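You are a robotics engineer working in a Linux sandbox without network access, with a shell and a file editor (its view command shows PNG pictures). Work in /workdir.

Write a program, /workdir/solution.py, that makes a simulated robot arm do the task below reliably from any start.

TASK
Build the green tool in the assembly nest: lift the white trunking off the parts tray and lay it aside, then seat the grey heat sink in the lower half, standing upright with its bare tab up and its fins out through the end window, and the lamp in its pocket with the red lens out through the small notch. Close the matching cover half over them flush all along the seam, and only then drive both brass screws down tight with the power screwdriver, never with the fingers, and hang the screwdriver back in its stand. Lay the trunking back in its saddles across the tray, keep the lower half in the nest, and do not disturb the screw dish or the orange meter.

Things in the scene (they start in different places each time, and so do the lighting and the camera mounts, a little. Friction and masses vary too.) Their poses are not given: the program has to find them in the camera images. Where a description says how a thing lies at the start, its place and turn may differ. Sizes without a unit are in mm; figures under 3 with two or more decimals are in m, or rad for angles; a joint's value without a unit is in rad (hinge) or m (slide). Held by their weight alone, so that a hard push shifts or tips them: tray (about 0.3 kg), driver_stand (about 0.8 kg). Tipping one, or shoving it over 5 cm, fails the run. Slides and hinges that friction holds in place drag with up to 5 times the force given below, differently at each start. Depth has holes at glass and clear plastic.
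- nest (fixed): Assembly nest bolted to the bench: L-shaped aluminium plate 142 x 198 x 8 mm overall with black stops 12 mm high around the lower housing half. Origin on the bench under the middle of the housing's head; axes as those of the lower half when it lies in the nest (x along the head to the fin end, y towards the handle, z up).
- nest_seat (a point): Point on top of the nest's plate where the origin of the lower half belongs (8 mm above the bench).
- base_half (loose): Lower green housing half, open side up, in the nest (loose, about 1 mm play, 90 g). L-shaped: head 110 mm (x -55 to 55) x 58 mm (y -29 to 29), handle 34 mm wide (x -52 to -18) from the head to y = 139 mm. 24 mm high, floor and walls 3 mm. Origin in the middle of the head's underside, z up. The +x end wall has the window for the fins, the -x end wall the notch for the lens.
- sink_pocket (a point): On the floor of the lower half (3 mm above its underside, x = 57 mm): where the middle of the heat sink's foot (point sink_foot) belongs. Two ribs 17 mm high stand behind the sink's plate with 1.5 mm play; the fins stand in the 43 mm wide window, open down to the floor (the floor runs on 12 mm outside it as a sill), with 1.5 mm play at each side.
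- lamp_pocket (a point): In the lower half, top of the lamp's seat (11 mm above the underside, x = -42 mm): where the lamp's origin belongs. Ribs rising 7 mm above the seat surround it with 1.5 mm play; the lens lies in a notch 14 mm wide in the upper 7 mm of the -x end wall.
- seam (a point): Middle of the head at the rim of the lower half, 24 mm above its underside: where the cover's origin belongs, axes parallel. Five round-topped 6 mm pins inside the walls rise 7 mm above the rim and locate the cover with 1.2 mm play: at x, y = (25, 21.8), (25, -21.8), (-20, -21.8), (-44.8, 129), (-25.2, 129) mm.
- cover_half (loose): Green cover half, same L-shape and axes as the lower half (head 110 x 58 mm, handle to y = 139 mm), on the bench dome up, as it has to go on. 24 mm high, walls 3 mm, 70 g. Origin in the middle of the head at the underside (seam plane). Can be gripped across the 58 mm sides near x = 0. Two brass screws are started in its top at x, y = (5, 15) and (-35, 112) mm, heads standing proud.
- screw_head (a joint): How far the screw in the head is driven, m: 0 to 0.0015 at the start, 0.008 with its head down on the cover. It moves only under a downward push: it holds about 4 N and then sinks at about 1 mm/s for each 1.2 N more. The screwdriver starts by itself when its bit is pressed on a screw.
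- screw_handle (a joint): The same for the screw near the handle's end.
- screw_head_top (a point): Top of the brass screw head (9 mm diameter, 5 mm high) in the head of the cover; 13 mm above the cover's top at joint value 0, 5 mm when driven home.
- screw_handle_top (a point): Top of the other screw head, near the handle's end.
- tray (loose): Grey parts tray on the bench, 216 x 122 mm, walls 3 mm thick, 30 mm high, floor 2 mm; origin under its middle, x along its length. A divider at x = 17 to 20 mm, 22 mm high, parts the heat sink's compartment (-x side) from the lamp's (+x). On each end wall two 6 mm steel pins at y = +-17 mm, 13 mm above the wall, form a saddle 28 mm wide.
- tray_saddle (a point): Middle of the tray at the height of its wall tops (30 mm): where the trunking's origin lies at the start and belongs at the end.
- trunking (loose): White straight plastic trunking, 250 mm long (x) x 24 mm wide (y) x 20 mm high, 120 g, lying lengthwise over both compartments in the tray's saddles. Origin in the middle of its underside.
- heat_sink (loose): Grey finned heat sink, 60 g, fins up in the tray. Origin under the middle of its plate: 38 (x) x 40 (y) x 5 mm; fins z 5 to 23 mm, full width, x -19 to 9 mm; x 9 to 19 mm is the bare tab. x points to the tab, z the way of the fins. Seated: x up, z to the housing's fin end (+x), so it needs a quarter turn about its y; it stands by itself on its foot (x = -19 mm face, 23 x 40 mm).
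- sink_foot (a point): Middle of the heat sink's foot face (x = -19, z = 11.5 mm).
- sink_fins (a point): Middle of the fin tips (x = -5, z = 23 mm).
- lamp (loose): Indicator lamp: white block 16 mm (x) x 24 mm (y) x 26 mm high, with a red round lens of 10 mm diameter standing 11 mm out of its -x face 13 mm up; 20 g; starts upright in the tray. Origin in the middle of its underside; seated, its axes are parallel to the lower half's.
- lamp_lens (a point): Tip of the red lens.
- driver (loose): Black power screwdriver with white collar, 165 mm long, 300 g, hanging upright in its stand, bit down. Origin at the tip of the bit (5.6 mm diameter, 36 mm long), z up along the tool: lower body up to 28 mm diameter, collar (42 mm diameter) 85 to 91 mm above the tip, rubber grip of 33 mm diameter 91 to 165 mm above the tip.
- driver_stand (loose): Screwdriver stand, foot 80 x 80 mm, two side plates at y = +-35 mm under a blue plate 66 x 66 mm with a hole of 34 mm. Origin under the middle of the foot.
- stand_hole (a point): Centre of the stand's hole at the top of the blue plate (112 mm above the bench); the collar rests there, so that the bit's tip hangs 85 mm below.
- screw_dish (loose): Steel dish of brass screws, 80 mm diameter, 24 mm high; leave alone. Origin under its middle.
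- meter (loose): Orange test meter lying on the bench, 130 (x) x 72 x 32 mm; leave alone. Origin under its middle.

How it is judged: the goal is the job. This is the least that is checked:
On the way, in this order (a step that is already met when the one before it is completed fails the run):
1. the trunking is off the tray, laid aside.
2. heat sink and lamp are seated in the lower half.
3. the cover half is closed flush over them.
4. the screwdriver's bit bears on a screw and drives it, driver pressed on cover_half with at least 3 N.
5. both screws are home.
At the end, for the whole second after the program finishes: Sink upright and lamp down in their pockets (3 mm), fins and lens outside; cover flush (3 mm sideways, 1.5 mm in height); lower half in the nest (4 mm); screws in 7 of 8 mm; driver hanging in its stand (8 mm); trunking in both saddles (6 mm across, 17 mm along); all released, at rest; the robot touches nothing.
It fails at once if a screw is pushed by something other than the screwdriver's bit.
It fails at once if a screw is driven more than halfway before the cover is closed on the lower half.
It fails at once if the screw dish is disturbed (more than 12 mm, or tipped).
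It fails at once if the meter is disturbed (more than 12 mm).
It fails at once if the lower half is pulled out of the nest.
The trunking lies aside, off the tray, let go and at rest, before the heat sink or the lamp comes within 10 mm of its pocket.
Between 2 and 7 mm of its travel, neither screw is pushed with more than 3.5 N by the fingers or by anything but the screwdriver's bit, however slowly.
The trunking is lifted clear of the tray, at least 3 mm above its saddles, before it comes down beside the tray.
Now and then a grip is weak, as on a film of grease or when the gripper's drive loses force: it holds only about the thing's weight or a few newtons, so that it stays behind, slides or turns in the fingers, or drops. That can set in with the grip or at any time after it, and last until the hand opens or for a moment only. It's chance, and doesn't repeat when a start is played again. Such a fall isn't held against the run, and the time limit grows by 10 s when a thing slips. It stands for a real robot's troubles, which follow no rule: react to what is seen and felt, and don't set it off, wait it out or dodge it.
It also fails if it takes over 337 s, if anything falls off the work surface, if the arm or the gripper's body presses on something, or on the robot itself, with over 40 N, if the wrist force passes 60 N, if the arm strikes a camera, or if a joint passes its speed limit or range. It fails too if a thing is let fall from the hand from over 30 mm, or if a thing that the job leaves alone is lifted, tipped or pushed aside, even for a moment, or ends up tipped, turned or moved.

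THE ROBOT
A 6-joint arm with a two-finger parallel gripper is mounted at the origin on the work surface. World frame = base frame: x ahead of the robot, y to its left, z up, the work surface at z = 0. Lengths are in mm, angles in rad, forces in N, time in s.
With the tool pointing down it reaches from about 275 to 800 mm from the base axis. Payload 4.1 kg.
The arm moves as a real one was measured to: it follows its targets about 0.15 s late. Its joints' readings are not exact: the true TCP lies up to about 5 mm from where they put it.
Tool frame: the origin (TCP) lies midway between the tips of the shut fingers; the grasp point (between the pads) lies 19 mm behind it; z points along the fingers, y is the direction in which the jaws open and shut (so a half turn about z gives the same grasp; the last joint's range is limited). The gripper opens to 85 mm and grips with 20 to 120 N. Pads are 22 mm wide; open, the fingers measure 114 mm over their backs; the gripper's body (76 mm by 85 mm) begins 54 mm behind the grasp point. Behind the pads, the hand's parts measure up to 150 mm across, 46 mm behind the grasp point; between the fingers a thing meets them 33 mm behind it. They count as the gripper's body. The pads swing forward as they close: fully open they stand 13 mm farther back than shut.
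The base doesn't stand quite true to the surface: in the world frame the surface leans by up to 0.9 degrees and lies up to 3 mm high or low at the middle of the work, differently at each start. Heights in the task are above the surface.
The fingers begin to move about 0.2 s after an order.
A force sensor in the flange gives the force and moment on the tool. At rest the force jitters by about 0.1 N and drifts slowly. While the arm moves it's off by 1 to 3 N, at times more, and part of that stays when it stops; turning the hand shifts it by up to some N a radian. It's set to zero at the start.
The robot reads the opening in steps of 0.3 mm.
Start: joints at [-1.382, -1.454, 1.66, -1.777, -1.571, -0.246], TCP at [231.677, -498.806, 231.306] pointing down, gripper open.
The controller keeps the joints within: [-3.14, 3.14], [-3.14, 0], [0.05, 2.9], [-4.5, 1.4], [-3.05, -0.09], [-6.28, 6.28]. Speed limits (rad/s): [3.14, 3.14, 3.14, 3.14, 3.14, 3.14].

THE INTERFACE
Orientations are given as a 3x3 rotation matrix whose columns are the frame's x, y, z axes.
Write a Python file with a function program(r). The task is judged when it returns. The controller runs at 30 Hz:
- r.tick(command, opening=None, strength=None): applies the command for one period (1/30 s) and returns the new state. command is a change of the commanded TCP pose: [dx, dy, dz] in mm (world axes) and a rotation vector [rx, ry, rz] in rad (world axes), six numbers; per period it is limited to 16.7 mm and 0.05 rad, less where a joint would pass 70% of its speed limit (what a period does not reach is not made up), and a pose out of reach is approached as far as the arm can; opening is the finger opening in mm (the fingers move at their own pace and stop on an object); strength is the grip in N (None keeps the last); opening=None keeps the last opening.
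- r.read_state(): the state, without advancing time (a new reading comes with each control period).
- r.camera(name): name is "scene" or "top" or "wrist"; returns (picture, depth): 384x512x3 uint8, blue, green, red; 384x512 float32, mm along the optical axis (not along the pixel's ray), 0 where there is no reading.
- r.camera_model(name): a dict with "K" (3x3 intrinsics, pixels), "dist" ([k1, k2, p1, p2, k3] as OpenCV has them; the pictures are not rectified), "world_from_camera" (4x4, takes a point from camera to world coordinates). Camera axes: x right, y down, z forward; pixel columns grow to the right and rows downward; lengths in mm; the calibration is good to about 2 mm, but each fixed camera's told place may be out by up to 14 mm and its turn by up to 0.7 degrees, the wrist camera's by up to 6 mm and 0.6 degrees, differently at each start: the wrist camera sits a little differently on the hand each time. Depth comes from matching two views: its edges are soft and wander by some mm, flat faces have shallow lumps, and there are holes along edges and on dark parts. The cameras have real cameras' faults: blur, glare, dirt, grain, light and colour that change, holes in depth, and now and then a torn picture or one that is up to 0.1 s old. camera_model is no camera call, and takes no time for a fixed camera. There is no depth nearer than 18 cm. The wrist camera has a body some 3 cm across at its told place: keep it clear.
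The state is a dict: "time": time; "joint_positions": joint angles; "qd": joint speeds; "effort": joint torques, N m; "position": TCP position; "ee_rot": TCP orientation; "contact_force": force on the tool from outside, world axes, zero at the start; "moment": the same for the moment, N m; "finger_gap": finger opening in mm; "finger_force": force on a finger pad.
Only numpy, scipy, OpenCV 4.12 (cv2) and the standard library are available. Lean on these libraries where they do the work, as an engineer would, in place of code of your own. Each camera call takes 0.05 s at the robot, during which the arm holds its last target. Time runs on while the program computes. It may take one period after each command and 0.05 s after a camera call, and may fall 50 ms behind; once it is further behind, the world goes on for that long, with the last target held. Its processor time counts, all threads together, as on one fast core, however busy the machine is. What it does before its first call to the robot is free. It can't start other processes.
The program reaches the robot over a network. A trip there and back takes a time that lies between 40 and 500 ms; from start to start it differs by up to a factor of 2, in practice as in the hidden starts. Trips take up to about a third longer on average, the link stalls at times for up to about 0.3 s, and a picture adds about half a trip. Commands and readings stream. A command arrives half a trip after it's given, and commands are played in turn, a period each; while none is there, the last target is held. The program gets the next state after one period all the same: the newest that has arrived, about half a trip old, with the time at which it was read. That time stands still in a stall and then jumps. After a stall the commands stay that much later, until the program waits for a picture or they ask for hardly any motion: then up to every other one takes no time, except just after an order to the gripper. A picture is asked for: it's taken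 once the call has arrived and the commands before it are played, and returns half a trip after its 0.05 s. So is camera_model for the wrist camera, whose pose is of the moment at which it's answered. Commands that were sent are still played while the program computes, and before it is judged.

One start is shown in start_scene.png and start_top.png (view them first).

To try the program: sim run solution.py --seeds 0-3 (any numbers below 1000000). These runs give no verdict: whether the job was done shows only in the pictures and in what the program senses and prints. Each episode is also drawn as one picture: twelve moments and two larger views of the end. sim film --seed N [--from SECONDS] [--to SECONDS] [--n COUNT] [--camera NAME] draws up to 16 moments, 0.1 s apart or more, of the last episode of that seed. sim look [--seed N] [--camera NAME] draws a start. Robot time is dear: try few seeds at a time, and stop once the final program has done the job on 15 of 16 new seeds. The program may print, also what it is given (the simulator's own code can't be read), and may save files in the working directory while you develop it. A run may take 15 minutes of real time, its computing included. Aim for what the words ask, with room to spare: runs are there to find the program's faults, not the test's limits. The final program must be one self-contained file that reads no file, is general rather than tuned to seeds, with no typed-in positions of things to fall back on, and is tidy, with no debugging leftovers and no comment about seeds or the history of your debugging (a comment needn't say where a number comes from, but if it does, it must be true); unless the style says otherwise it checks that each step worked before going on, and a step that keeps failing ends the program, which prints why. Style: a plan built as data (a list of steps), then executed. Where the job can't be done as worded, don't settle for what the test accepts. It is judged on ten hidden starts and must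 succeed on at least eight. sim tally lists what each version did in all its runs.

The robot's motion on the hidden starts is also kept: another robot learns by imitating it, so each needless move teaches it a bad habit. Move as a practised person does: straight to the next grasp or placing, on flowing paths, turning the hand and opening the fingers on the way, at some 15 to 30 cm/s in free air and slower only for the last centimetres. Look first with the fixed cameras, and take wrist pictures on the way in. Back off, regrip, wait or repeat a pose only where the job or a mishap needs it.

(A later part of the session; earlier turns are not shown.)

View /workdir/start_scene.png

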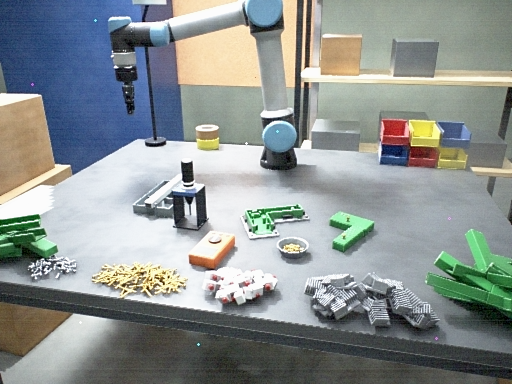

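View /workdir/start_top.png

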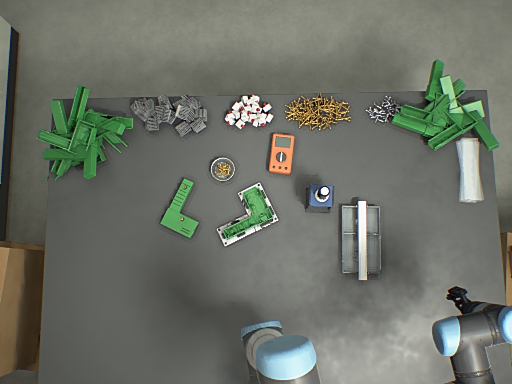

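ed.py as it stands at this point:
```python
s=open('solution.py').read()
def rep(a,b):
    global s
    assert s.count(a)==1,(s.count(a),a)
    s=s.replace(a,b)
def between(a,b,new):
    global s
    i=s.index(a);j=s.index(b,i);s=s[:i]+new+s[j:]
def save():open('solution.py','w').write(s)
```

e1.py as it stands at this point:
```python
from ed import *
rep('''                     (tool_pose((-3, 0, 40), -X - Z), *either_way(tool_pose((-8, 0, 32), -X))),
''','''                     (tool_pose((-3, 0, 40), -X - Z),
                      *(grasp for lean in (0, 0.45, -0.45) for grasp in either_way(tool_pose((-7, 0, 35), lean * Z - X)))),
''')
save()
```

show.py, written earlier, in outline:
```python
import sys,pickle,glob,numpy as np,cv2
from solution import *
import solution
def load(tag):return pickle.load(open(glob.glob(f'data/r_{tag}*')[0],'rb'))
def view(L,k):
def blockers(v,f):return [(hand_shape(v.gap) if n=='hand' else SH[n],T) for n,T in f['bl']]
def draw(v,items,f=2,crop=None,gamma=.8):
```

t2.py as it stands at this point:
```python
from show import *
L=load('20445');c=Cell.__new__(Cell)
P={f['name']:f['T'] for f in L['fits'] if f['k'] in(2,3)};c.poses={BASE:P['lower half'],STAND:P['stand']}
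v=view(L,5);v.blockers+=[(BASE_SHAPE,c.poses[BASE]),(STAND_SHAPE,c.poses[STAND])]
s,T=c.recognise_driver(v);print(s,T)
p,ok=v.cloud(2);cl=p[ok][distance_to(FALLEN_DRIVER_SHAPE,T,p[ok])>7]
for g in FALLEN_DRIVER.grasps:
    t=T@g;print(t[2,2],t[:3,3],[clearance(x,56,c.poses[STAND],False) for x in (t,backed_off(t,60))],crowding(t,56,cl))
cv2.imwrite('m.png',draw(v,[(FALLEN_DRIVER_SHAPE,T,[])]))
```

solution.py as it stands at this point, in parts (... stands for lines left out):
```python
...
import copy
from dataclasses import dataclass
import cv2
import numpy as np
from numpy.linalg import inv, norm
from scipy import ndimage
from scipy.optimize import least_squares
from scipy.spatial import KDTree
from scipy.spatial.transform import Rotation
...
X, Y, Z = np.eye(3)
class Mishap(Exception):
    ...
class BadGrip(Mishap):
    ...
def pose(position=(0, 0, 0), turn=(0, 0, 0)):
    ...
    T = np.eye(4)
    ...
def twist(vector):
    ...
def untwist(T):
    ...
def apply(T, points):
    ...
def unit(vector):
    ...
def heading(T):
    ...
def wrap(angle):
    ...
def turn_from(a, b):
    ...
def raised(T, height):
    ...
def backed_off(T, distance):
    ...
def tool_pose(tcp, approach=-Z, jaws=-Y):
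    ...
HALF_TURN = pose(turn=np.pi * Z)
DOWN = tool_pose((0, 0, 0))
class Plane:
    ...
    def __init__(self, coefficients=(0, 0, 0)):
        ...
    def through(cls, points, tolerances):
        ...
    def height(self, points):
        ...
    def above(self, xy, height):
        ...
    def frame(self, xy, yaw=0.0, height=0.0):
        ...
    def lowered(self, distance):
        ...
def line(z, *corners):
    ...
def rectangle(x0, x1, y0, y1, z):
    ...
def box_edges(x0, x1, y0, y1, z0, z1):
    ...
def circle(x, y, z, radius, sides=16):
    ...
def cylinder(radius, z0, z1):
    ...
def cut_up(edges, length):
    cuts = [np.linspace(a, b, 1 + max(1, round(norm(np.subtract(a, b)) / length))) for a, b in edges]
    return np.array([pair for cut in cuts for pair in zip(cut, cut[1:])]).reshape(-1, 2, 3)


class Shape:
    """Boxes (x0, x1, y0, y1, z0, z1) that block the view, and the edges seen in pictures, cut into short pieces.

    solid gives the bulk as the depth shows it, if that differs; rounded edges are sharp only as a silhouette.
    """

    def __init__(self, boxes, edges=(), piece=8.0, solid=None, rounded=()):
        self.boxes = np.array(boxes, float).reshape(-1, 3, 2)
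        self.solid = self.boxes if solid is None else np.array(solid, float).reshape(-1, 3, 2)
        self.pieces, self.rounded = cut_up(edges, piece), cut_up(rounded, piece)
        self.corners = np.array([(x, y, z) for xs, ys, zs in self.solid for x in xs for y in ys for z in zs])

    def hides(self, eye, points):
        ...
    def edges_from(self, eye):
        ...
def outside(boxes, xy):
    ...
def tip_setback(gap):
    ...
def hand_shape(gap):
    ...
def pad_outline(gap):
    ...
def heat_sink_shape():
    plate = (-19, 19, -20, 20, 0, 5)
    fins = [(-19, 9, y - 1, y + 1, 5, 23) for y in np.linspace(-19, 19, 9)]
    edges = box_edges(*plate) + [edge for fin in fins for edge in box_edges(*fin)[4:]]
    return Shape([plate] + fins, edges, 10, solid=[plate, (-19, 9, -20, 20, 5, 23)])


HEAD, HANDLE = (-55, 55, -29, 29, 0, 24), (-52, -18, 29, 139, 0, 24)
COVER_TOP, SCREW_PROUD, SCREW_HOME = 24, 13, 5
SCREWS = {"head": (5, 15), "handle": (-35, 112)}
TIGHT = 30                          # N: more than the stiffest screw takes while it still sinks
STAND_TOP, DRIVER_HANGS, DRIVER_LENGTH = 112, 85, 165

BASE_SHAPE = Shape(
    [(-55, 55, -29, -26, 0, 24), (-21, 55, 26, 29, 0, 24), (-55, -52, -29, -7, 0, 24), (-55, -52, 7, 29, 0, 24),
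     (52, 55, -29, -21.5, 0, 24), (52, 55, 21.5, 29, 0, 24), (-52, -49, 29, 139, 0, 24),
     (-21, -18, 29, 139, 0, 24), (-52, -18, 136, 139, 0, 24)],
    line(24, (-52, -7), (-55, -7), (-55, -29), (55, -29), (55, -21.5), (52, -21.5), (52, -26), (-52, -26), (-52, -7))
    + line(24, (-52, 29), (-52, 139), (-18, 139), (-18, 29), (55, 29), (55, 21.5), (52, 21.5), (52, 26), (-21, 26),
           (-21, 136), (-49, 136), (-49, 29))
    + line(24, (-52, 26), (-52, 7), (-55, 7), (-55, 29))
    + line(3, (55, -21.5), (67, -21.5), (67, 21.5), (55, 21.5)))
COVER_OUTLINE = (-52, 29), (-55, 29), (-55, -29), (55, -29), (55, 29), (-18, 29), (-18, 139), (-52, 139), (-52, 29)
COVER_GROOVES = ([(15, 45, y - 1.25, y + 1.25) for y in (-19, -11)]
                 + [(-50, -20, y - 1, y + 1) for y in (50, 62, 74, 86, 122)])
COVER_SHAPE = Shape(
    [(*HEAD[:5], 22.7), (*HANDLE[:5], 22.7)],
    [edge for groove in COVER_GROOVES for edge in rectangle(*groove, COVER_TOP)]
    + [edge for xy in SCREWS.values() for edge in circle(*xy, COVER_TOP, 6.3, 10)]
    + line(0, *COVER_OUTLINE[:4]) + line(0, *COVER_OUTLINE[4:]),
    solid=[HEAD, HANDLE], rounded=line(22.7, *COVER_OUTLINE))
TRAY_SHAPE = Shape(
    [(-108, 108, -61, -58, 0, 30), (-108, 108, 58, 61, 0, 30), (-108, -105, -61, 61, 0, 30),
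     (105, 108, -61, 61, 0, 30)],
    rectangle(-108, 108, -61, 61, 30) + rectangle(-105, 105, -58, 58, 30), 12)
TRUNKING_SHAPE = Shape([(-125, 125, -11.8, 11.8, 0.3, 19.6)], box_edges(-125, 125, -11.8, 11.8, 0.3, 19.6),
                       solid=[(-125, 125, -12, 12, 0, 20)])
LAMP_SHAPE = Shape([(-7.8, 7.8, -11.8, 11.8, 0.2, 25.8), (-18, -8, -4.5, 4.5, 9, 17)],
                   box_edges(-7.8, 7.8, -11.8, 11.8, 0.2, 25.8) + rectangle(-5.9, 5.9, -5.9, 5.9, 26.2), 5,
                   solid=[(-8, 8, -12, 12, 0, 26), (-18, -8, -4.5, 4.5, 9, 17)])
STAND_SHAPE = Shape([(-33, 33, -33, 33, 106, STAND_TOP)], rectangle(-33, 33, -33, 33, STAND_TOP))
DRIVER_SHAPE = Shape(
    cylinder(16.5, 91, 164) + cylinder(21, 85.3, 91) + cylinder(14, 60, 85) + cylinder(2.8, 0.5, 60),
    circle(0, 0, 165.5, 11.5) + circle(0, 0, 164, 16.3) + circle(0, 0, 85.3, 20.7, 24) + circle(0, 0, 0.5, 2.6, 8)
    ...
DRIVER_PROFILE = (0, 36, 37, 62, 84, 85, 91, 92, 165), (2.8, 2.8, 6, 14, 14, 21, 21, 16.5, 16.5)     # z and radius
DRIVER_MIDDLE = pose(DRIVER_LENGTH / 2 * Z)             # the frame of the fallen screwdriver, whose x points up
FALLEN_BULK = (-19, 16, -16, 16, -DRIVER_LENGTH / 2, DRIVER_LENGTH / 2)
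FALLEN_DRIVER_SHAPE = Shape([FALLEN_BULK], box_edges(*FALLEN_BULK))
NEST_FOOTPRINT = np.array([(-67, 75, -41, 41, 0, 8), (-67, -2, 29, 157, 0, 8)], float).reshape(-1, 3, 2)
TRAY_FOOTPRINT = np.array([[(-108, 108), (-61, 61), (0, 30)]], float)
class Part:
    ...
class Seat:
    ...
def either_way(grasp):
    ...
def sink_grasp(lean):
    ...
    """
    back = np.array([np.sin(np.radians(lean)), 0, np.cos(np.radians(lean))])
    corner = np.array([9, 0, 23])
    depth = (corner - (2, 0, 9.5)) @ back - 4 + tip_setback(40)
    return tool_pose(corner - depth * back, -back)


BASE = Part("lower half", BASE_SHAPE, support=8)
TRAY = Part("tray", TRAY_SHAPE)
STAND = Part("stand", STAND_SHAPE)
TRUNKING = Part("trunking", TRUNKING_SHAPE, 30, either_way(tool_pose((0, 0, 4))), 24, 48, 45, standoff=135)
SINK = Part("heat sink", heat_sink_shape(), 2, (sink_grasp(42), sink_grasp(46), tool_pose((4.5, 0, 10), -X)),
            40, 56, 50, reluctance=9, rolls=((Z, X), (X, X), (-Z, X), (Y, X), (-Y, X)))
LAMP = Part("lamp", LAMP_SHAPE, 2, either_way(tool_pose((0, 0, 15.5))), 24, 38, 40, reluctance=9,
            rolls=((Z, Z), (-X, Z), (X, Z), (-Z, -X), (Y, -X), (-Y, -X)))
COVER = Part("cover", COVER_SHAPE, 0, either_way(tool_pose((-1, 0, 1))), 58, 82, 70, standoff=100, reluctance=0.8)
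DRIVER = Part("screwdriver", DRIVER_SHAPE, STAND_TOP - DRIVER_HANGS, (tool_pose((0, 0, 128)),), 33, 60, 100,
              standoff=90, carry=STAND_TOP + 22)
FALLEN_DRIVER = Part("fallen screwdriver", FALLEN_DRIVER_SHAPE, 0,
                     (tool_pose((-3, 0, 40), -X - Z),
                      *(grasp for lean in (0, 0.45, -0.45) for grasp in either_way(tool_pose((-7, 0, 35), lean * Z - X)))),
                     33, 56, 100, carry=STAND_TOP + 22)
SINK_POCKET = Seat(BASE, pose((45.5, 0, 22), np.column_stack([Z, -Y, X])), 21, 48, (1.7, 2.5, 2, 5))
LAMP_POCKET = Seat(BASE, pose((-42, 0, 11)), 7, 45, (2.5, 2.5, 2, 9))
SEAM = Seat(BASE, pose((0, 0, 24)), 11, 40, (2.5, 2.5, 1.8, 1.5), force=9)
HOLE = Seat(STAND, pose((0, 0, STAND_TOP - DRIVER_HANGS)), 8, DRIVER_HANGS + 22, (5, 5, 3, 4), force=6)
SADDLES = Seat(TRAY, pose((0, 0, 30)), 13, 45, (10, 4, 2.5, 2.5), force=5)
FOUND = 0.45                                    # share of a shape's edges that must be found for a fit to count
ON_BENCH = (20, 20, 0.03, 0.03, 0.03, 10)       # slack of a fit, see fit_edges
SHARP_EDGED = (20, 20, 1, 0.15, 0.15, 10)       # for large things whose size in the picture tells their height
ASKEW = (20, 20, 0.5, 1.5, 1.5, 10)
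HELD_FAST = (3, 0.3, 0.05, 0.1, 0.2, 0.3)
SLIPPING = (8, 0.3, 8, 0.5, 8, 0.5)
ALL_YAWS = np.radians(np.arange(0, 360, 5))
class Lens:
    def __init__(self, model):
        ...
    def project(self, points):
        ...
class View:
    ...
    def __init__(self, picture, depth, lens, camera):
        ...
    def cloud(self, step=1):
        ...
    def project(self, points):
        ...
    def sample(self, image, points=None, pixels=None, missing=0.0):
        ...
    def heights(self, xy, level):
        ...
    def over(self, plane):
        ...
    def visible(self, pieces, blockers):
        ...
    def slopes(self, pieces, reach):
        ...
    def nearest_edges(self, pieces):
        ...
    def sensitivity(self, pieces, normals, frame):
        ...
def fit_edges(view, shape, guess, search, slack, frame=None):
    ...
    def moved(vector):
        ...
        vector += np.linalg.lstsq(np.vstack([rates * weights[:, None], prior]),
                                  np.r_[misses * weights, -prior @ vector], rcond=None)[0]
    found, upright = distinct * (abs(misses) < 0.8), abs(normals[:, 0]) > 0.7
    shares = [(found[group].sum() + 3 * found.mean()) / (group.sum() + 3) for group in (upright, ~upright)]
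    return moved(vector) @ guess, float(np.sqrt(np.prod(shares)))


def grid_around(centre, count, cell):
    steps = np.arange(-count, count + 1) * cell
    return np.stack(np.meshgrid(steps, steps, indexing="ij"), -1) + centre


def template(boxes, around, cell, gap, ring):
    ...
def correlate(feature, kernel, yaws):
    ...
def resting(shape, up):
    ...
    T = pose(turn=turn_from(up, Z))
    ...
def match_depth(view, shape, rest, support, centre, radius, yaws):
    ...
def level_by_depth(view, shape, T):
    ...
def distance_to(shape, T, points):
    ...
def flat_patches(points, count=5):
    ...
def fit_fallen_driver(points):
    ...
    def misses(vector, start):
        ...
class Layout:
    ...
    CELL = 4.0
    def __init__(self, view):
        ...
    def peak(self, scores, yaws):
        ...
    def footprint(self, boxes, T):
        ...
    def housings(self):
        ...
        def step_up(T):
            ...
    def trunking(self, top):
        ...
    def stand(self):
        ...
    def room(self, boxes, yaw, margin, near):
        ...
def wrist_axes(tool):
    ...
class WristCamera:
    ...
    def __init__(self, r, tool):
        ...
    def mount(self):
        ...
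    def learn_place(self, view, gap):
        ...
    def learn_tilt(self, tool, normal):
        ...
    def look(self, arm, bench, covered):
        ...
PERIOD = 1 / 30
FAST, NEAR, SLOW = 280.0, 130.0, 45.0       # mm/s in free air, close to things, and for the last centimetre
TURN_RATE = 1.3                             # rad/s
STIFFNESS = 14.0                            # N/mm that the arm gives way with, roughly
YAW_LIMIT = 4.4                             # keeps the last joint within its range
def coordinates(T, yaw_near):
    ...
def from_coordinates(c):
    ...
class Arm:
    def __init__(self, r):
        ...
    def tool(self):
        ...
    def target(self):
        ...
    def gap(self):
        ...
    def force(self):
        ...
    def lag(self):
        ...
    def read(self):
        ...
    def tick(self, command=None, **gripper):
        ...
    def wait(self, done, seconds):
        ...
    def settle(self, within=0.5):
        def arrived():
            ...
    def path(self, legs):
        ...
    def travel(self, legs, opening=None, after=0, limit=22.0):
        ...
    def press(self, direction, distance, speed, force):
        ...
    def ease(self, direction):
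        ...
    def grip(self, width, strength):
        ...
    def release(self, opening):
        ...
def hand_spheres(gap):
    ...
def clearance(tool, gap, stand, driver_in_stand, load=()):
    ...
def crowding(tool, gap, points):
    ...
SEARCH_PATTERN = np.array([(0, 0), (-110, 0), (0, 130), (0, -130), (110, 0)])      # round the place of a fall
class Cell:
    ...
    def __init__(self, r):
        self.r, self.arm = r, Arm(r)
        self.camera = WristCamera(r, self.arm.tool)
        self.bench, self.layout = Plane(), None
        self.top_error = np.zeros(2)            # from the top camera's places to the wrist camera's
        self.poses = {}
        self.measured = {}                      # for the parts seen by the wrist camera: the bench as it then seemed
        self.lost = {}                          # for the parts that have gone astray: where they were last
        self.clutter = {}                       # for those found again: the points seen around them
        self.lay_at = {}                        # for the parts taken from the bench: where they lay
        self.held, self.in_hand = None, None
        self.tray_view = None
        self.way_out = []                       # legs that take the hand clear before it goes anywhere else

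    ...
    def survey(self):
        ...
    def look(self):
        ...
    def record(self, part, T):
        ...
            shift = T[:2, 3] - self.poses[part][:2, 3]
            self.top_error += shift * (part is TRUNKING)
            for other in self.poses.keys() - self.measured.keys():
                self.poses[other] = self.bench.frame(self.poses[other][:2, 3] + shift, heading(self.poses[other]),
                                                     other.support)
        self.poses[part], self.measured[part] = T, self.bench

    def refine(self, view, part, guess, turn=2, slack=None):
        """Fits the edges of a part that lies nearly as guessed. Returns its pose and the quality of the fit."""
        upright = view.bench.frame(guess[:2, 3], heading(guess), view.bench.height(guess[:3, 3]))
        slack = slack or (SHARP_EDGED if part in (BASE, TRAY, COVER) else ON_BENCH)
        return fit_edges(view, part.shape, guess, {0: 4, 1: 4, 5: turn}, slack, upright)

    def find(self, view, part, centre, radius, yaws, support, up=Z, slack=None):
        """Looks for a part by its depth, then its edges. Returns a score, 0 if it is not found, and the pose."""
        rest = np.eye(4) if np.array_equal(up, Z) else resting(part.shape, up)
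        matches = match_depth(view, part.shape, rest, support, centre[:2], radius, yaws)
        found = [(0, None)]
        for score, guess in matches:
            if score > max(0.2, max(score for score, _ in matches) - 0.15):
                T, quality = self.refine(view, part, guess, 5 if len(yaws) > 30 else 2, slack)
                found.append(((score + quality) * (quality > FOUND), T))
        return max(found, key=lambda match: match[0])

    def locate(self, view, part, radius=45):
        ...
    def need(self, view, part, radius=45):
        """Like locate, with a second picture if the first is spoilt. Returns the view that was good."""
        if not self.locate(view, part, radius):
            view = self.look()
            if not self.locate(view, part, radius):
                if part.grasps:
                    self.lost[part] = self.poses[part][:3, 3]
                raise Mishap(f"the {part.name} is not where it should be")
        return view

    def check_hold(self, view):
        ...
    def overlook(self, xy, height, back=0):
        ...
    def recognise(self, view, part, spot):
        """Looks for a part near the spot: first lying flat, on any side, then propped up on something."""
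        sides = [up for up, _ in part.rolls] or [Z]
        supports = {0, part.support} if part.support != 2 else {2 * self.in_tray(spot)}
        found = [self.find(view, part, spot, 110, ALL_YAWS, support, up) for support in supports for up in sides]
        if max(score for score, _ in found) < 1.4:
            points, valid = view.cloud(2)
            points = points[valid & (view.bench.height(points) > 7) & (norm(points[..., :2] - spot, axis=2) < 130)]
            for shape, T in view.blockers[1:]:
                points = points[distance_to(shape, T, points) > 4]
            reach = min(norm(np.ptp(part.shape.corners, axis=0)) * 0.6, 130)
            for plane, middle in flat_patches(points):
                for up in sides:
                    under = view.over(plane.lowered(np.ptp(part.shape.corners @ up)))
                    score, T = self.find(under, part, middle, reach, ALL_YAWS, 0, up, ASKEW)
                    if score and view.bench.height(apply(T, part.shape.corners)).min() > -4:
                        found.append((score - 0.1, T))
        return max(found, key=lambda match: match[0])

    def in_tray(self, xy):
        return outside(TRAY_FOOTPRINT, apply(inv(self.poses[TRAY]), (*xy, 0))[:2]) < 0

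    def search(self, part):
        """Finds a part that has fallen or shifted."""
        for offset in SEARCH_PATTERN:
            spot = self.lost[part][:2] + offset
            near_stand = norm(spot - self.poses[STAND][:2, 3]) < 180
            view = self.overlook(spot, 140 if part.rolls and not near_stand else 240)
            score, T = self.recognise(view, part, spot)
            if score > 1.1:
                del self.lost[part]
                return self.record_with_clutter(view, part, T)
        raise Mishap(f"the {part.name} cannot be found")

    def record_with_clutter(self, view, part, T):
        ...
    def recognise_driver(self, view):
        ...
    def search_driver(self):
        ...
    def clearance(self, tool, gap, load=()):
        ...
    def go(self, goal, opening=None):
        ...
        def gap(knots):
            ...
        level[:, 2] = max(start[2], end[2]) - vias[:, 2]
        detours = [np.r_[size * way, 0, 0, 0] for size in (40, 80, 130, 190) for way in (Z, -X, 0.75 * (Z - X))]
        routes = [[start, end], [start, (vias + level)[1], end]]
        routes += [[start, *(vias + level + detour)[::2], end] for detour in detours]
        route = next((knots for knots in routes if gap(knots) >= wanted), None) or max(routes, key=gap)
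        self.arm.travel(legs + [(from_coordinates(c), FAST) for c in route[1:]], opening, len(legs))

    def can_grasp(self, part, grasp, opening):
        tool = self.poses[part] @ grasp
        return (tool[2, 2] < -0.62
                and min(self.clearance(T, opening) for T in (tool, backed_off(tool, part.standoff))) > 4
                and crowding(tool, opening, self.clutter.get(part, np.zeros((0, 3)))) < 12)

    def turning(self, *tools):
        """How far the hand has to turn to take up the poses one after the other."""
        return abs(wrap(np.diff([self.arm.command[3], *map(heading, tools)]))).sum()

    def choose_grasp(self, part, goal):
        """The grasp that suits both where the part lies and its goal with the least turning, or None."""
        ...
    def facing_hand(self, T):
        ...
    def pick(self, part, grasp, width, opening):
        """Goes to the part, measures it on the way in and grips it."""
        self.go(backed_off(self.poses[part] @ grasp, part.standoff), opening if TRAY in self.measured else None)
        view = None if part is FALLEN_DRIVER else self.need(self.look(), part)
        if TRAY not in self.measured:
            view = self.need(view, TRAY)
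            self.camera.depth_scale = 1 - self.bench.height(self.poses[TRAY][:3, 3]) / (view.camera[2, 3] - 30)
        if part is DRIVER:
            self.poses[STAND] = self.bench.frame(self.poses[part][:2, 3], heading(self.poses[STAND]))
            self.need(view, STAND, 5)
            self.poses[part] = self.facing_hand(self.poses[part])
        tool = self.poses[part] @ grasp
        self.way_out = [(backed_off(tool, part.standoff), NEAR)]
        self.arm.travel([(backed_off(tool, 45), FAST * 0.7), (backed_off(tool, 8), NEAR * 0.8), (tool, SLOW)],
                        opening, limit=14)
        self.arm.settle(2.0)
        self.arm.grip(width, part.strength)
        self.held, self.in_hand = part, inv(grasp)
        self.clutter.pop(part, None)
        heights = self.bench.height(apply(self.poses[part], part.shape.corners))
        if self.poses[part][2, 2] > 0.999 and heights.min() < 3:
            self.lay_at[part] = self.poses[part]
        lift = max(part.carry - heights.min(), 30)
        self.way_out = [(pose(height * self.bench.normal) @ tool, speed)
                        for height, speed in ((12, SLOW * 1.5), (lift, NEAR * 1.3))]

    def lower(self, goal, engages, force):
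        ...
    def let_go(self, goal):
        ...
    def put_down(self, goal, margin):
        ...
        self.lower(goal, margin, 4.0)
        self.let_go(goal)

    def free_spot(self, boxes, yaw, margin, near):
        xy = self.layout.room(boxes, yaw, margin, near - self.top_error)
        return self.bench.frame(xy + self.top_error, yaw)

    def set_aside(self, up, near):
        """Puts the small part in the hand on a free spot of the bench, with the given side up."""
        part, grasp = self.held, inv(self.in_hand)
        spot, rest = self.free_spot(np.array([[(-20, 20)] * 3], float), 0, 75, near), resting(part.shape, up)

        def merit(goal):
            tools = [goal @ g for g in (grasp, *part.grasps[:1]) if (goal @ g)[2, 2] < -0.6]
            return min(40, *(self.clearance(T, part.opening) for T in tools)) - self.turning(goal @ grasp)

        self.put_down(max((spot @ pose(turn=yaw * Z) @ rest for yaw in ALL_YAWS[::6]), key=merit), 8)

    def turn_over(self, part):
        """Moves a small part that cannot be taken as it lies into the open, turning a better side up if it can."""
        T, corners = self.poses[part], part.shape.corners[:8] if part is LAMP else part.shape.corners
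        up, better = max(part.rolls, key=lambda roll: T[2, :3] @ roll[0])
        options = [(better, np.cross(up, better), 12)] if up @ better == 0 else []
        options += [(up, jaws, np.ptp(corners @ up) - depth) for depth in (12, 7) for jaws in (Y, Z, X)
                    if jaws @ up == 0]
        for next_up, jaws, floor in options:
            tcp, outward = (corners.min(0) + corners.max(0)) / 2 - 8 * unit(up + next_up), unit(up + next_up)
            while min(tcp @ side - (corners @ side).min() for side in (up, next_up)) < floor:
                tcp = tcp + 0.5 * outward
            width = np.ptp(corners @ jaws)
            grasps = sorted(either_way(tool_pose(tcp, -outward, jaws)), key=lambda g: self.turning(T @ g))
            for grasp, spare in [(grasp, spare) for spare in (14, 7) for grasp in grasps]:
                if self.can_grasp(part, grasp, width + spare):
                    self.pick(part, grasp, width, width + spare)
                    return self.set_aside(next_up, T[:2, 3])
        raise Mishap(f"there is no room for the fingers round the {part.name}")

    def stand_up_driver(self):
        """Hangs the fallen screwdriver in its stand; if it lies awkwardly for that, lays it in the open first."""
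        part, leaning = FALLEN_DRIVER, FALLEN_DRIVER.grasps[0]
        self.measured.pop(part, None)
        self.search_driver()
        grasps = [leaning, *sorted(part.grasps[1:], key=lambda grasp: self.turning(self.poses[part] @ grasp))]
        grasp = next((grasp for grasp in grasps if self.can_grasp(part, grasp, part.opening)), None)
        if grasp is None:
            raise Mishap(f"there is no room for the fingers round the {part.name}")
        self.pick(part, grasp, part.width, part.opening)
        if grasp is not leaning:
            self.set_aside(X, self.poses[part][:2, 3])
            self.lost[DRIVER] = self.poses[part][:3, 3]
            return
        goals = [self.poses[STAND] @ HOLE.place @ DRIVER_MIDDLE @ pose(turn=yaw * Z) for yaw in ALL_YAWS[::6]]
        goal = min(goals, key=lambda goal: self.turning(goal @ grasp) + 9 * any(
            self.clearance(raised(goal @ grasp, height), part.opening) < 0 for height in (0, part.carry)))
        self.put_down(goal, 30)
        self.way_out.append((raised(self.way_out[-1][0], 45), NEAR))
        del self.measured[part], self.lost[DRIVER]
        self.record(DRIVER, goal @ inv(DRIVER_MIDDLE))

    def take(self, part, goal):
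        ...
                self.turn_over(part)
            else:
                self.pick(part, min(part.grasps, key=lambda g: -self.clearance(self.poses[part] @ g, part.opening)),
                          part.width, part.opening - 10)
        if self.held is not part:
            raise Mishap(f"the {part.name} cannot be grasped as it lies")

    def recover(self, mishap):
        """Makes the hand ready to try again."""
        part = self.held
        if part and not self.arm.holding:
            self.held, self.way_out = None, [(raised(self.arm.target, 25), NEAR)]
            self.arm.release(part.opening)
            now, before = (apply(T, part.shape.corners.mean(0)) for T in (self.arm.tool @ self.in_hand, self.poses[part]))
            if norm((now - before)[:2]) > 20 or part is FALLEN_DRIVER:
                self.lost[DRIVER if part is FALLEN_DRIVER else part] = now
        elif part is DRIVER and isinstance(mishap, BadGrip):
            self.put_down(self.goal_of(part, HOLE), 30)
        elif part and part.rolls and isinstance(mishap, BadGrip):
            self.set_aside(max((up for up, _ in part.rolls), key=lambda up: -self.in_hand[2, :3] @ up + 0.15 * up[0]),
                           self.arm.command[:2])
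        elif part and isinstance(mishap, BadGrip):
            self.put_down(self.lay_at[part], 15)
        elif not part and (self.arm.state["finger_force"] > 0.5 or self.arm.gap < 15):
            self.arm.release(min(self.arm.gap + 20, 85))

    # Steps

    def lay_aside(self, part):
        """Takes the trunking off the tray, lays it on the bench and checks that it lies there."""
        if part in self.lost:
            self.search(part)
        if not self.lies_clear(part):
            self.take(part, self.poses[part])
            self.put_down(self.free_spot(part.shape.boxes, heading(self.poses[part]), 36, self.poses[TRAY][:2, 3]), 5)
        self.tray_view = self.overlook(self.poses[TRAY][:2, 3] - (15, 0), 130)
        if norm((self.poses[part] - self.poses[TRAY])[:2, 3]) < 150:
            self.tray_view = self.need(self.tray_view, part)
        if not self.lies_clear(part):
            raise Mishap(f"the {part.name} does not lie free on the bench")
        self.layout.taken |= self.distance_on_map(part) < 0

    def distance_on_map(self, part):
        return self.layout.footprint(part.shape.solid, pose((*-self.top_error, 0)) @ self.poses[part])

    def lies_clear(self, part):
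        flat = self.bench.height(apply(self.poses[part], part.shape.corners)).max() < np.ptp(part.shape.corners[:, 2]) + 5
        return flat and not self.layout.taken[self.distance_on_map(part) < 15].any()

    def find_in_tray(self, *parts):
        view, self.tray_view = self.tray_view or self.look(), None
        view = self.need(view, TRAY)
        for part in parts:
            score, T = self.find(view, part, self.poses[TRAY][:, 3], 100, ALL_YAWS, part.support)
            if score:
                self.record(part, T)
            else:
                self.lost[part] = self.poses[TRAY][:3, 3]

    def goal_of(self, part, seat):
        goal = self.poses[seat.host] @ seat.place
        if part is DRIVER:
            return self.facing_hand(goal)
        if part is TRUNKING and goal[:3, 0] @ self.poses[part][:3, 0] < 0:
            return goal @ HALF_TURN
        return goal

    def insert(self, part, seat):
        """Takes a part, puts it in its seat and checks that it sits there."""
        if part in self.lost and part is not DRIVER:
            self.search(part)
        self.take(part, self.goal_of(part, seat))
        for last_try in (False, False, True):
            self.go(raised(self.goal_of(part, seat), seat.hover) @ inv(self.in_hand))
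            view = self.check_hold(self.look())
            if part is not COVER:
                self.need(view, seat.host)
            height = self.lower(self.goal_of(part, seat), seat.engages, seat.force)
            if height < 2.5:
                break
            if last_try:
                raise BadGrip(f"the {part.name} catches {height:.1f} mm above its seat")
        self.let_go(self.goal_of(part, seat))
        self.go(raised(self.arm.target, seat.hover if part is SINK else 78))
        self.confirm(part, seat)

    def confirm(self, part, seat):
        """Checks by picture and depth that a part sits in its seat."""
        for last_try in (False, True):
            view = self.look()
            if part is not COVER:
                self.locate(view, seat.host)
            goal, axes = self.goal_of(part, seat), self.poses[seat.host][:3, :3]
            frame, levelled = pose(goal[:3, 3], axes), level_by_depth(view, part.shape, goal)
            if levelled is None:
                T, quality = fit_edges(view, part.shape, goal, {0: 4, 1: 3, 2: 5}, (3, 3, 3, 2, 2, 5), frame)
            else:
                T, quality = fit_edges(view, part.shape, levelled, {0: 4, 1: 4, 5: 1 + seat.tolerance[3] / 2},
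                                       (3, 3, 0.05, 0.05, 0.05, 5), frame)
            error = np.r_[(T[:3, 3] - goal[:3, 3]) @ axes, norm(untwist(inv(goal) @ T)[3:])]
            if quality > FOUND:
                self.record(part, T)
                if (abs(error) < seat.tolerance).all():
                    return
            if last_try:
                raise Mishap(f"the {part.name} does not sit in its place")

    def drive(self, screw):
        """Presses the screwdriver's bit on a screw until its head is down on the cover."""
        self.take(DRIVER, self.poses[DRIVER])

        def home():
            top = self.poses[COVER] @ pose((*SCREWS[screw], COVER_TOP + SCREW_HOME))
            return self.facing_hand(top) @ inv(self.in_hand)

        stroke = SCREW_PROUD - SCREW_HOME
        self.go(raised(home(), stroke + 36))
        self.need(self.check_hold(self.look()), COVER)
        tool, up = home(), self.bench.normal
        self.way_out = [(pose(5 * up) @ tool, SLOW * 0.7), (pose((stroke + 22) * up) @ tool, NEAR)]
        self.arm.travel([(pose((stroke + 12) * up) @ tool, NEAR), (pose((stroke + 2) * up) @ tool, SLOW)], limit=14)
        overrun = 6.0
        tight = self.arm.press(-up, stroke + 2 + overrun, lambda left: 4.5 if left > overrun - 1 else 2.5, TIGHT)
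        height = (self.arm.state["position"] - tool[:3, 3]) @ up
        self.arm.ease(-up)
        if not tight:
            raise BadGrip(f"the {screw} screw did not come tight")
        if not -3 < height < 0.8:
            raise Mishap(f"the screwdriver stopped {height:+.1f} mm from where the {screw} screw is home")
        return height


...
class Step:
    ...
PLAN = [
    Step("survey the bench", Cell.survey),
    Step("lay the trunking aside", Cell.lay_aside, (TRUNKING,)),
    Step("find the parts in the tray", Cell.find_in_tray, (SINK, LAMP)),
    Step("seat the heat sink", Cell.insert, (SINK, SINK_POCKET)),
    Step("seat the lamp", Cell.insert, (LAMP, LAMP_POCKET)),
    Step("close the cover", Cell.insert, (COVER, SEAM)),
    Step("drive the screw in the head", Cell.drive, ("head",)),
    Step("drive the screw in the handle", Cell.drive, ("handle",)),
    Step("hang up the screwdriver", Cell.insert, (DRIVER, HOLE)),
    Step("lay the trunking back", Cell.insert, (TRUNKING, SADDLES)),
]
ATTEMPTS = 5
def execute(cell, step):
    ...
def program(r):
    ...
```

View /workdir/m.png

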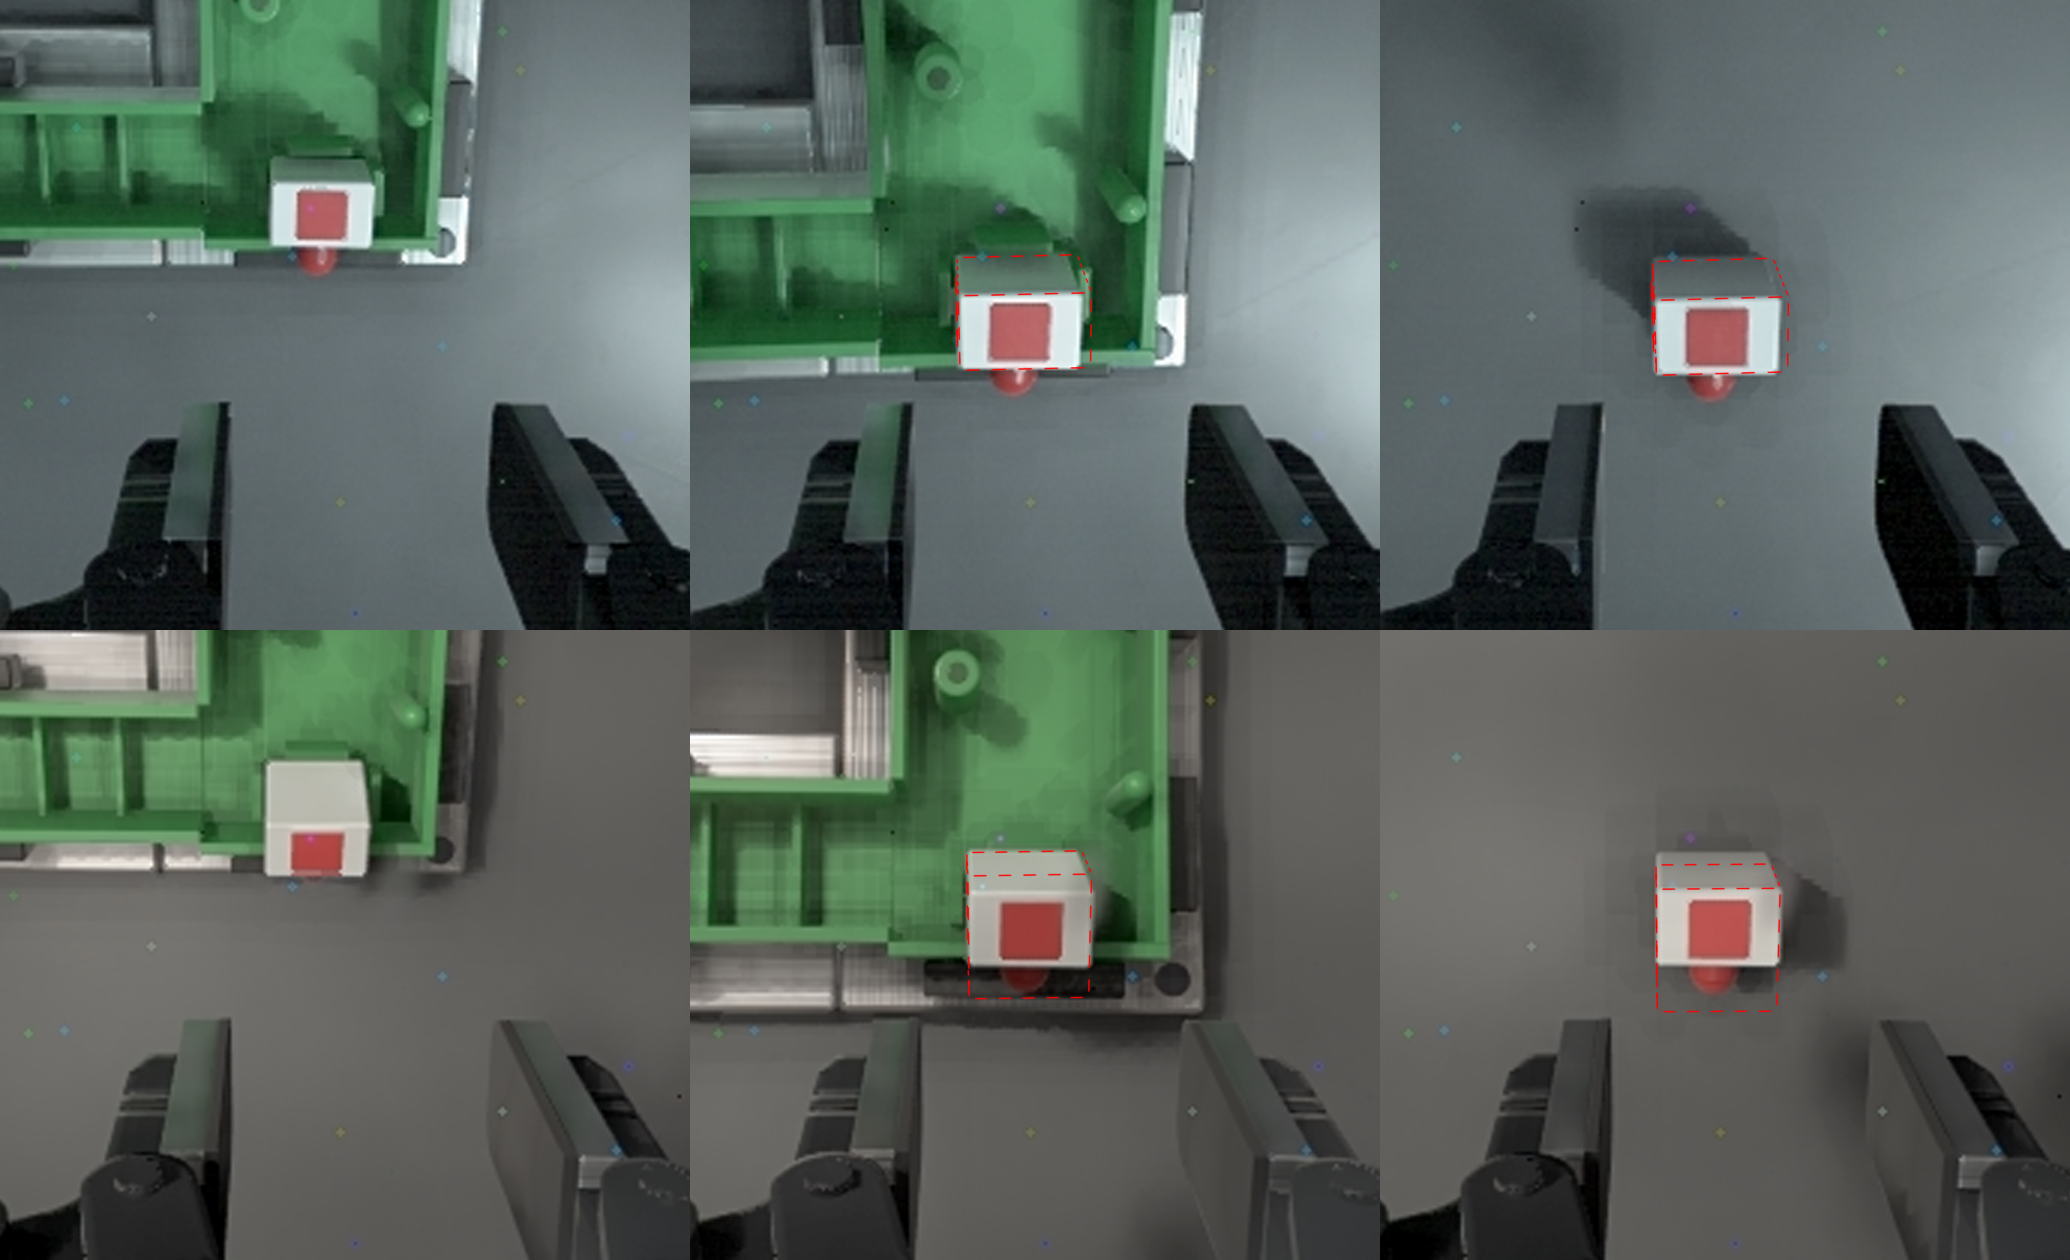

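```bash
cd /workdir && cat > e1.py <<'E'
from ed import *
rep('''    solid gives the bulk as the depth shows it, if that differs; rounded edges are sharp only as a silhouette.
    """

    def __init__(self, boxes, edges=(), piece=8.0, solid=None, rounded=()):
''','''    solid gives the bulk as the depth shows it, if that differs; rounded edges are sharp only as a silhouette;
    marks are points (x, y, z, whether red) on the surface.
    """

    def __init__(self, boxes, edges=(), piece=8.0, solid=None, rounded=(), marks=()):
        self.marks = np.array(marks, float).reshape(-1, 4)
''')
rep('''                   solid=[(-8, 8, -12, 12, 0, 26), (-18, -8, -4.5, 4.5, 9, 17)])
''','''                   solid=[(-8, 8, -12, 12, 0, 26), (-18, -8, -4.5, 4.5, 9, 17)],
                   marks=[(0, 0, 26, 1), (-18.5, 0, 13, 1), (-14, -4.7, 13, 1), (-14, 4.7, 13, 1), (-14, 0, 8.5, 1),
                          (-14, 0, 17.5, 1), (0, 0, 0, 0), (8, 0, 13, 0), (0, -12, 13, 0), (0, 12, 13, 0)])
''')
rep('''def grid_around(centre''','''def wrong_colours(view, shape, T):
    """The share of a shape's visible marks whose colour is not as it should be."""
    marks = shape.marks[~shape.hides(apply(inv(T), view.camera[:3, 3]), shape.marks[:, :3])]
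    if not len(marks):
        return 0.0
    blue, green, red = view.sample(view.picture, apply(T, marks[:, :3])).T
    return np.mean((red - np.maximum(green, blue) > 0.2 * red + 4) != marks[:, 3])


def grid_around(centre''')
rep("found.append(((score + quality) * (quality > FOUND), T))","found.append(((score + quality - wrong_colours(view, part.shape, T) / 2) * (quality > FOUND), T))")
rep('''BASE = Part("lower half"''','''def rolling_grasps(part, up):
    """Ways to move a small part that lies with the given side up, the best first: (side up after, grasp, width)."""
    corners = part.shape.corners[:8] if part is LAMP else part.shape.corners
    up, better = max(part.rolls, key=lambda roll: up @ roll[0])
    options = [(better, np.cross(up, better), 12)] if up @ better == 0 else []
    options += [(up, jaws, np.ptp(corners @ up) - depth) for depth in (12, 7) for jaws in (Y, Z, X) if jaws @ up == 0]
    for next_up, jaws, floor in options:
        outward = unit(up + next_up)
        tcp = (corners.min(0) + corners.max(0)) / 2 - 8 * outward
        while min(tcp @ side - (corners @ side).min() for side in (up, next_up)) < floor:
            tcp = tcp + 0.5 * outward
        yield next_up, tool_pose(tcp, -outward, jaws), np.ptp(corners @ jaws)


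BASE = Part("lower half"''')
between("    def set_aside(self, up, near):","    def stand_up_driver(self):",
'''    def set_aside(self, up, near):
        """Puts the part in the hand on a free spot with the given side up, turned to suit the next grasp."""
        part, grasp = self.held, inv(self.in_hand)
        spot, rest = self.free_spot(np.array([[(-20, 20)] * 3], float), 0, 75, near), resting(part.shape, up)
        following = part.grasps[:1]
        if (rest @ following[0])[2, 2] > -0.6:
            following = either_way(next(rolling_grasps(part, up))[1])

        def merit(goal):
            room = max(self.room_to_grasp(part, goal @ g, part.opening) for g in following)
            return min(40, room, self.room_to_grasp(part, goal @ grasp, part.opening)) - self.turning(goal @ grasp)

        self.put_down(max((spot @ pose(turn=yaw * Z) @ rest for yaw in ALL_YAWS[::6]), key=merit), 8)
        self.lose(part, spot[:3, 3])

    def turn_over(self, part):
        """Moves a small part that cannot be taken as it lies into the open, turning a better side up if it can."""
        T = self.poses[part]
        for next_up, way, width in rolling_grasps(part, T[2, :3]):
            grasps = sorted(either_way(way), key=lambda grasp: self.turning(T @ grasp))
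            for grasp, opening in [(grasp, width + spare) for spare in (14, 7) for grasp in grasps]:
                if self.can_grasp(part, grasp, opening):
                    self.pick(part, grasp, width, opening)
                    return self.set_aside(next_up, T[:2, 3])
        raise Mishap(f"there is no room for the fingers round the {part.name}")

''')
rep('''            self.set_aside(X, self.poses[part][:2, 3])
            self.lost[DRIVER] = self.poses[part][:3, 3]
            return
''','''            return self.set_aside(X, self.poses[part][:2, 3])
''')
between("    def can_grasp(self","    def turning(",
'''    def room_to_grasp(self, part, tool, opening):
        return min(self.clearance(T, opening) for T in (tool, backed_off(tool, part.standoff)))

    def can_grasp(self, part, grasp, opening):
        tool = self.poses[part] @ grasp
        return (tool[2, 2] < -0.62 and self.room_to_grasp(part, tool, opening) > 4
                and crowding(tool, opening, self.clutter.get(part, np.zeros((0, 3)))) < 12)

''')
rep('''    def refine(self, view''','''    def lose(self, part, where):
        """Notes that a part has to be searched for, and recognised afresh, before it is taken again."""
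        self.lost[DRIVER if part is FALLEN_DRIVER else part] = where
        self.seated.pop(part, None)

    def refine(self, view''')
rep("self.lost[part] = self.poses[part][:3, 3]\n                raise","self.lose(part, self.poses[part][:3, 3])\n                raise")
rep("self.lost[part] = self.poses[TRAY][:3, 3]","self.lose(part, self.poses[TRAY][:3, 3])")
rep('''        self.held, self.in_hand = None, None
''','''        self.seated = {}                        # the parts that have been seen to sit in their seats, with those
        self.doubtful = {}                      # the same for those that a mishap may have knocked out since
        self.held, self.in_hand = None, None
''')
rep('''        supports = {0, part.support} if part.support != 2 else {2 * self.in_tray(spot)}
''','''        floors = ((TRAY, TRAY_FOOTPRINT, part.support), (BASE, NEST_FOOTPRINT, 11))
        supports = {0} | {height for host, footprint, height in floors
                          if outside(footprint, apply(inv(self.poses[host]), (*spot, 0))[:2]) < 60}
''')
between("    def in_tray(self, xy):","    def search(self, part):","")
between("    def recover(self, mishap):","    # Steps",
'''    def recover(self, mishap):
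        """Makes the hand ready to try again, and puts right what the mishap has undone."""
        part = self.held
        if part and not self.arm.holding:
            self.held, self.way_out = None, [(raised(self.arm.target, 25), NEAR)]
            self.arm.release(part.opening)
            middle = part.shape.corners.mean(0)
            now, before = apply(self.arm.tool @ self.in_hand, middle), apply(self.poses[part], middle)
            if norm((now - before)[:2]) > 20 or part is FALLEN_DRIVER:
                self.lose(part, now)
                self.doubt(part)
        elif part and isinstance(mishap, BadGrip):
            self.doubt(part)
            self.put_back(part)
        elif not part and (self.arm.state["finger_force"] > 0.5 or self.arm.gap < 15):
            self.arm.release(min(self.arm.gap + 20, 85))
        self.restore()

    def put_back(self, part):
        """Puts the part in the hand where it can be taken again."""
        if part is DRIVER:
            self.put_down(self.goal_of(part, HOLE), 30)
        elif part.rolls:
            up = max((up for up, _ in part.rolls), key=lambda up: -self.in_hand[2, :3] @ up + 0.15 * up[0])
            self.set_aside(up, self.arm.command[:2])
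        else:
            self.put_down(self.lay_at[part], 15)

    def doubt(self, part):
        if part in (LAMP, COVER) and norm(self.arm.command[:2] - self.poses[BASE][:2, 3]) < 200:
            self.doubtful.update(self.seated)

    def restore(self):
        """Looks at the parts that a mishap may have knocked out of their seats, and seats them again if so."""
        if self.doubtful and COVER in self.lost:
            self.search(COVER)
        if self.doubtful and COVER in self.measured and self.bench.height(self.poses[COVER][:3, 3]) > 6:
            if self.sits(COVER, SEAM):
                return self.doubtful.clear()
            if self.held in (None, COVER):
                self.take(COVER, self.lay_at[COVER])
                self.put_back(COVER)
        for part, seat in list(self.doubtful.items()):
            if part in self.seated:
                view = self.overlook(self.poses[BASE][:2, 3], 125, back=20)
                if not self.inspect(view, part, seat):
                    self.lose(part, self.poses[part][:3, 3])
            if part not in self.seated:
                self.insert(part, seat)
            del self.doubtful[part]

''')
between("    def insert(self, part, seat):","    def drive(self, screw):",
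'''    def insert(self, part, seat):
        """Takes a part, puts it in its seat and checks that it sits there."""
        if part in self.lost and part is not DRIVER:
            self.search(part)
        if self.held is part or not self.sits(part, seat):
            self.take(part, self.goal_of(part, seat))
            self.put_in(part, seat)
            self.go(raised(self.arm.target, seat.hover if part is SINK else 78))
            if not any(self.inspect(self.look(), part, seat) for _ in range(2)):
                self.lose(part, self.poses[part][:3, 3])
                raise Mishap(f"the {part.name} does not sit in its place")
        self.seated[part] = seat

    def put_in(self, part, seat):
        """Measures the held part and its seat from just above, lowers it in and lets go."""
        for _ in range(2):
            self.go(raised(self.goal_of(part, seat), seat.hover) @ inv(self.in_hand))
            view = self.check_hold(self.look())
            if part is not COVER:
                self.need(view, seat.host)
            height = self.lower(self.goal_of(part, seat), seat.engages, seat.force)
            if height < 2.5:
                return self.let_go(self.goal_of(part, seat))
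        raise BadGrip(f"the {part.name} catches {height:.1f} mm above its seat")

    def sits(self, part, seat):
        """Whether the part, as last measured, is in its seat."""
        T, axes = self.poses[part], self.poses[seat.host][:3, :3]
        goal = self.goal_of(part, seat)
        turn = np.degrees(norm(np.cross(T[:3, 2], goal[:3, 2]))) if part is DRIVER else norm(untwist(inv(goal) @ T)[3:])
        return part not in self.lost and (abs(np.r_[(T - goal)[:3, 3] @ axes, turn]) < seat.tolerance).all()

    def inspect(self, view, part, seat):
        """Measures, by picture and depth, a part that should be in its seat; tells whether it is."""
        if part is not COVER:
            self.locate(view, seat.host)
        goal = self.goal_of(part, seat)
        frame, levelled = pose(goal[:3, 3], self.poses[seat.host][:3, :3]), level_by_depth(view, part.shape, goal)
        if levelled is None:
            T, quality = fit_edges(view, part.shape, goal, {0: 4, 1: 3, 2: 5}, (3, 3, 3, 2, 2, 5), frame)
        else:
            T, quality = fit_edges(view, part.shape, levelled, {0: 4, 1: 4, 5: 1 + seat.tolerance[3] / 2},
                                   (3, 3, 0.05, 0.05, 0.05, 5), frame)
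        if quality > FOUND:
            self.record(part, T)
        return quality > FOUND and self.sits(part, seat)

''')
rep('''        self.clutter.pop(part, None)
''','''        self.clutter.pop(part, None)
        self.seated.pop(part, None)
''')
save()
E
python3 e1.py && cat > t2.py <<'E'
from show import *
import time
def cell(L,k):
    c=Cell.__new__(Cell);P={f['name']:f['T'] for f in L['fits'] if f['k']<k and f['q']>.5}
    c.poses={BASE:P['lower half'],STAND:P['stand'],TRAY:P['tray']};c.lost={};c.measured={BASE:None};return c,P
for tag,k,part,spot in (('21143',9,LAMP,(435,-79)),('21143',11,LAMP,(433,185)),('21157',9,LAMP,(500,-124)),('21157',12,LAMP,(360,-119)),('21253',12,SINK,(570,0)),('21253',12,LAMP,(480,0)),('20161',15,LAMP,(250,-81)),('20161',17,LAMP,(366,-195)),('20161',18,LAMP,(340,-150))):
    L=load(tag);c,P=cell(L,k);v=view(L,k);v.blockers+=[(BASE_SHAPE,c.poses[BASE])];t=time.process_time()
    s,T=c.recognise(v,part,np.array(spot));print(tag,k,part.name,round(s,2),None if T is None else (T[2,:3],untwist(inv(c.poses[BASE]@(LAMP_POCKET if part is LAMP else SINK_POCKET).place)@T)),round(time.process_time()-t,1))
for tag,k in (('21253',10),('21253',12),('21143',9),('21157',9),('21143',10)):
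    L=load(tag);c,P=cell(L,k);v=view(L,k);c.bench=v.bench;c.measured={BASE:v.bench,SINK:v.bench};c.poses[SINK]=c.poses[BASE]@SINK_POCKET.place
    print(tag,k,c.inspect(v,SINK,SINK_POCKET),untwist(inv(c.poses[BASE]@SINK_POCKET.place)@c.poses[SINK]))
E
python3 t2.py
```

```text
21143 9 lamp 1.54 (array([ 0.  , -0.03,  1.  ]), array([ 0.09, -0.41,  0.99, -0.64,  0.84, -0.95])) 15.6
21143 11 lamp 1.51 (array([ 0.02, -0.01,  1.  ]), array([-48.41, 261.14, -16.32,   0.5 ,  -0.07,  11.32])) 3.8
21157 9 lamp 1.15 (array([1.  , 0.  , 0.01]), array([ -2.36,  13.14,  10.55,  68.3 , -70.04,  68.25])) 16.6
21157 12 lamp 1.69 (array([-0.  , -0.01,  1.  ]), array([-124.99,  -55.09,  -18.54,    0.03,   -0.02,   -4.33])) 3.7
21253 12 heat sink 1.54 (array([ 1.  ,  0.01, -0.  ]), array([ 0.07, -1.73,  4.73,  9.93, -0.01, -0.  ])) 5.8
21253 12 lamp 1.54 (array([-0.04, -0.01,  1.  ]), array([-0.65,  0.32,  0.23, -0.39,  2.45, -0.09])) 14.4
20161 15 lamp 1.54 (array([ 0.01, -0.01, -1.  ]), array([-291.62,  -41.82,    8.13,  -27.89, -177.57,   -0.06])) 2.6
20161 17 lamp 1.2 (array([ 0.  , -0.01, -1.  ]), array([-300.21,  -88.67,    6.99,  -46.93, -173.57,    0.22])) 7.0
20161 18 lamp 1.26 (array([-1.  ,  0.  ,  0.01]), array([-276.7 ,  -75.94,  -10.8 ,  110.53,   29.41, -110.46])) 5.4
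21253 10 True [-0.19  0.04  0.71  0.34 -0.02 -0.59]
21253 12 False [ 0.31  1.39  0.91  6.09 -0.04  0.15]
21143 9 True [-0.56  0.11  0.42 -0.1   0.38  0.18]
21157 9 True [ 0.27 -0.37  1.05 -0.09  0.07  0.18]
21143 10 True [-0.29  0.13  0.36 -0.12  0.23  0.26]
```

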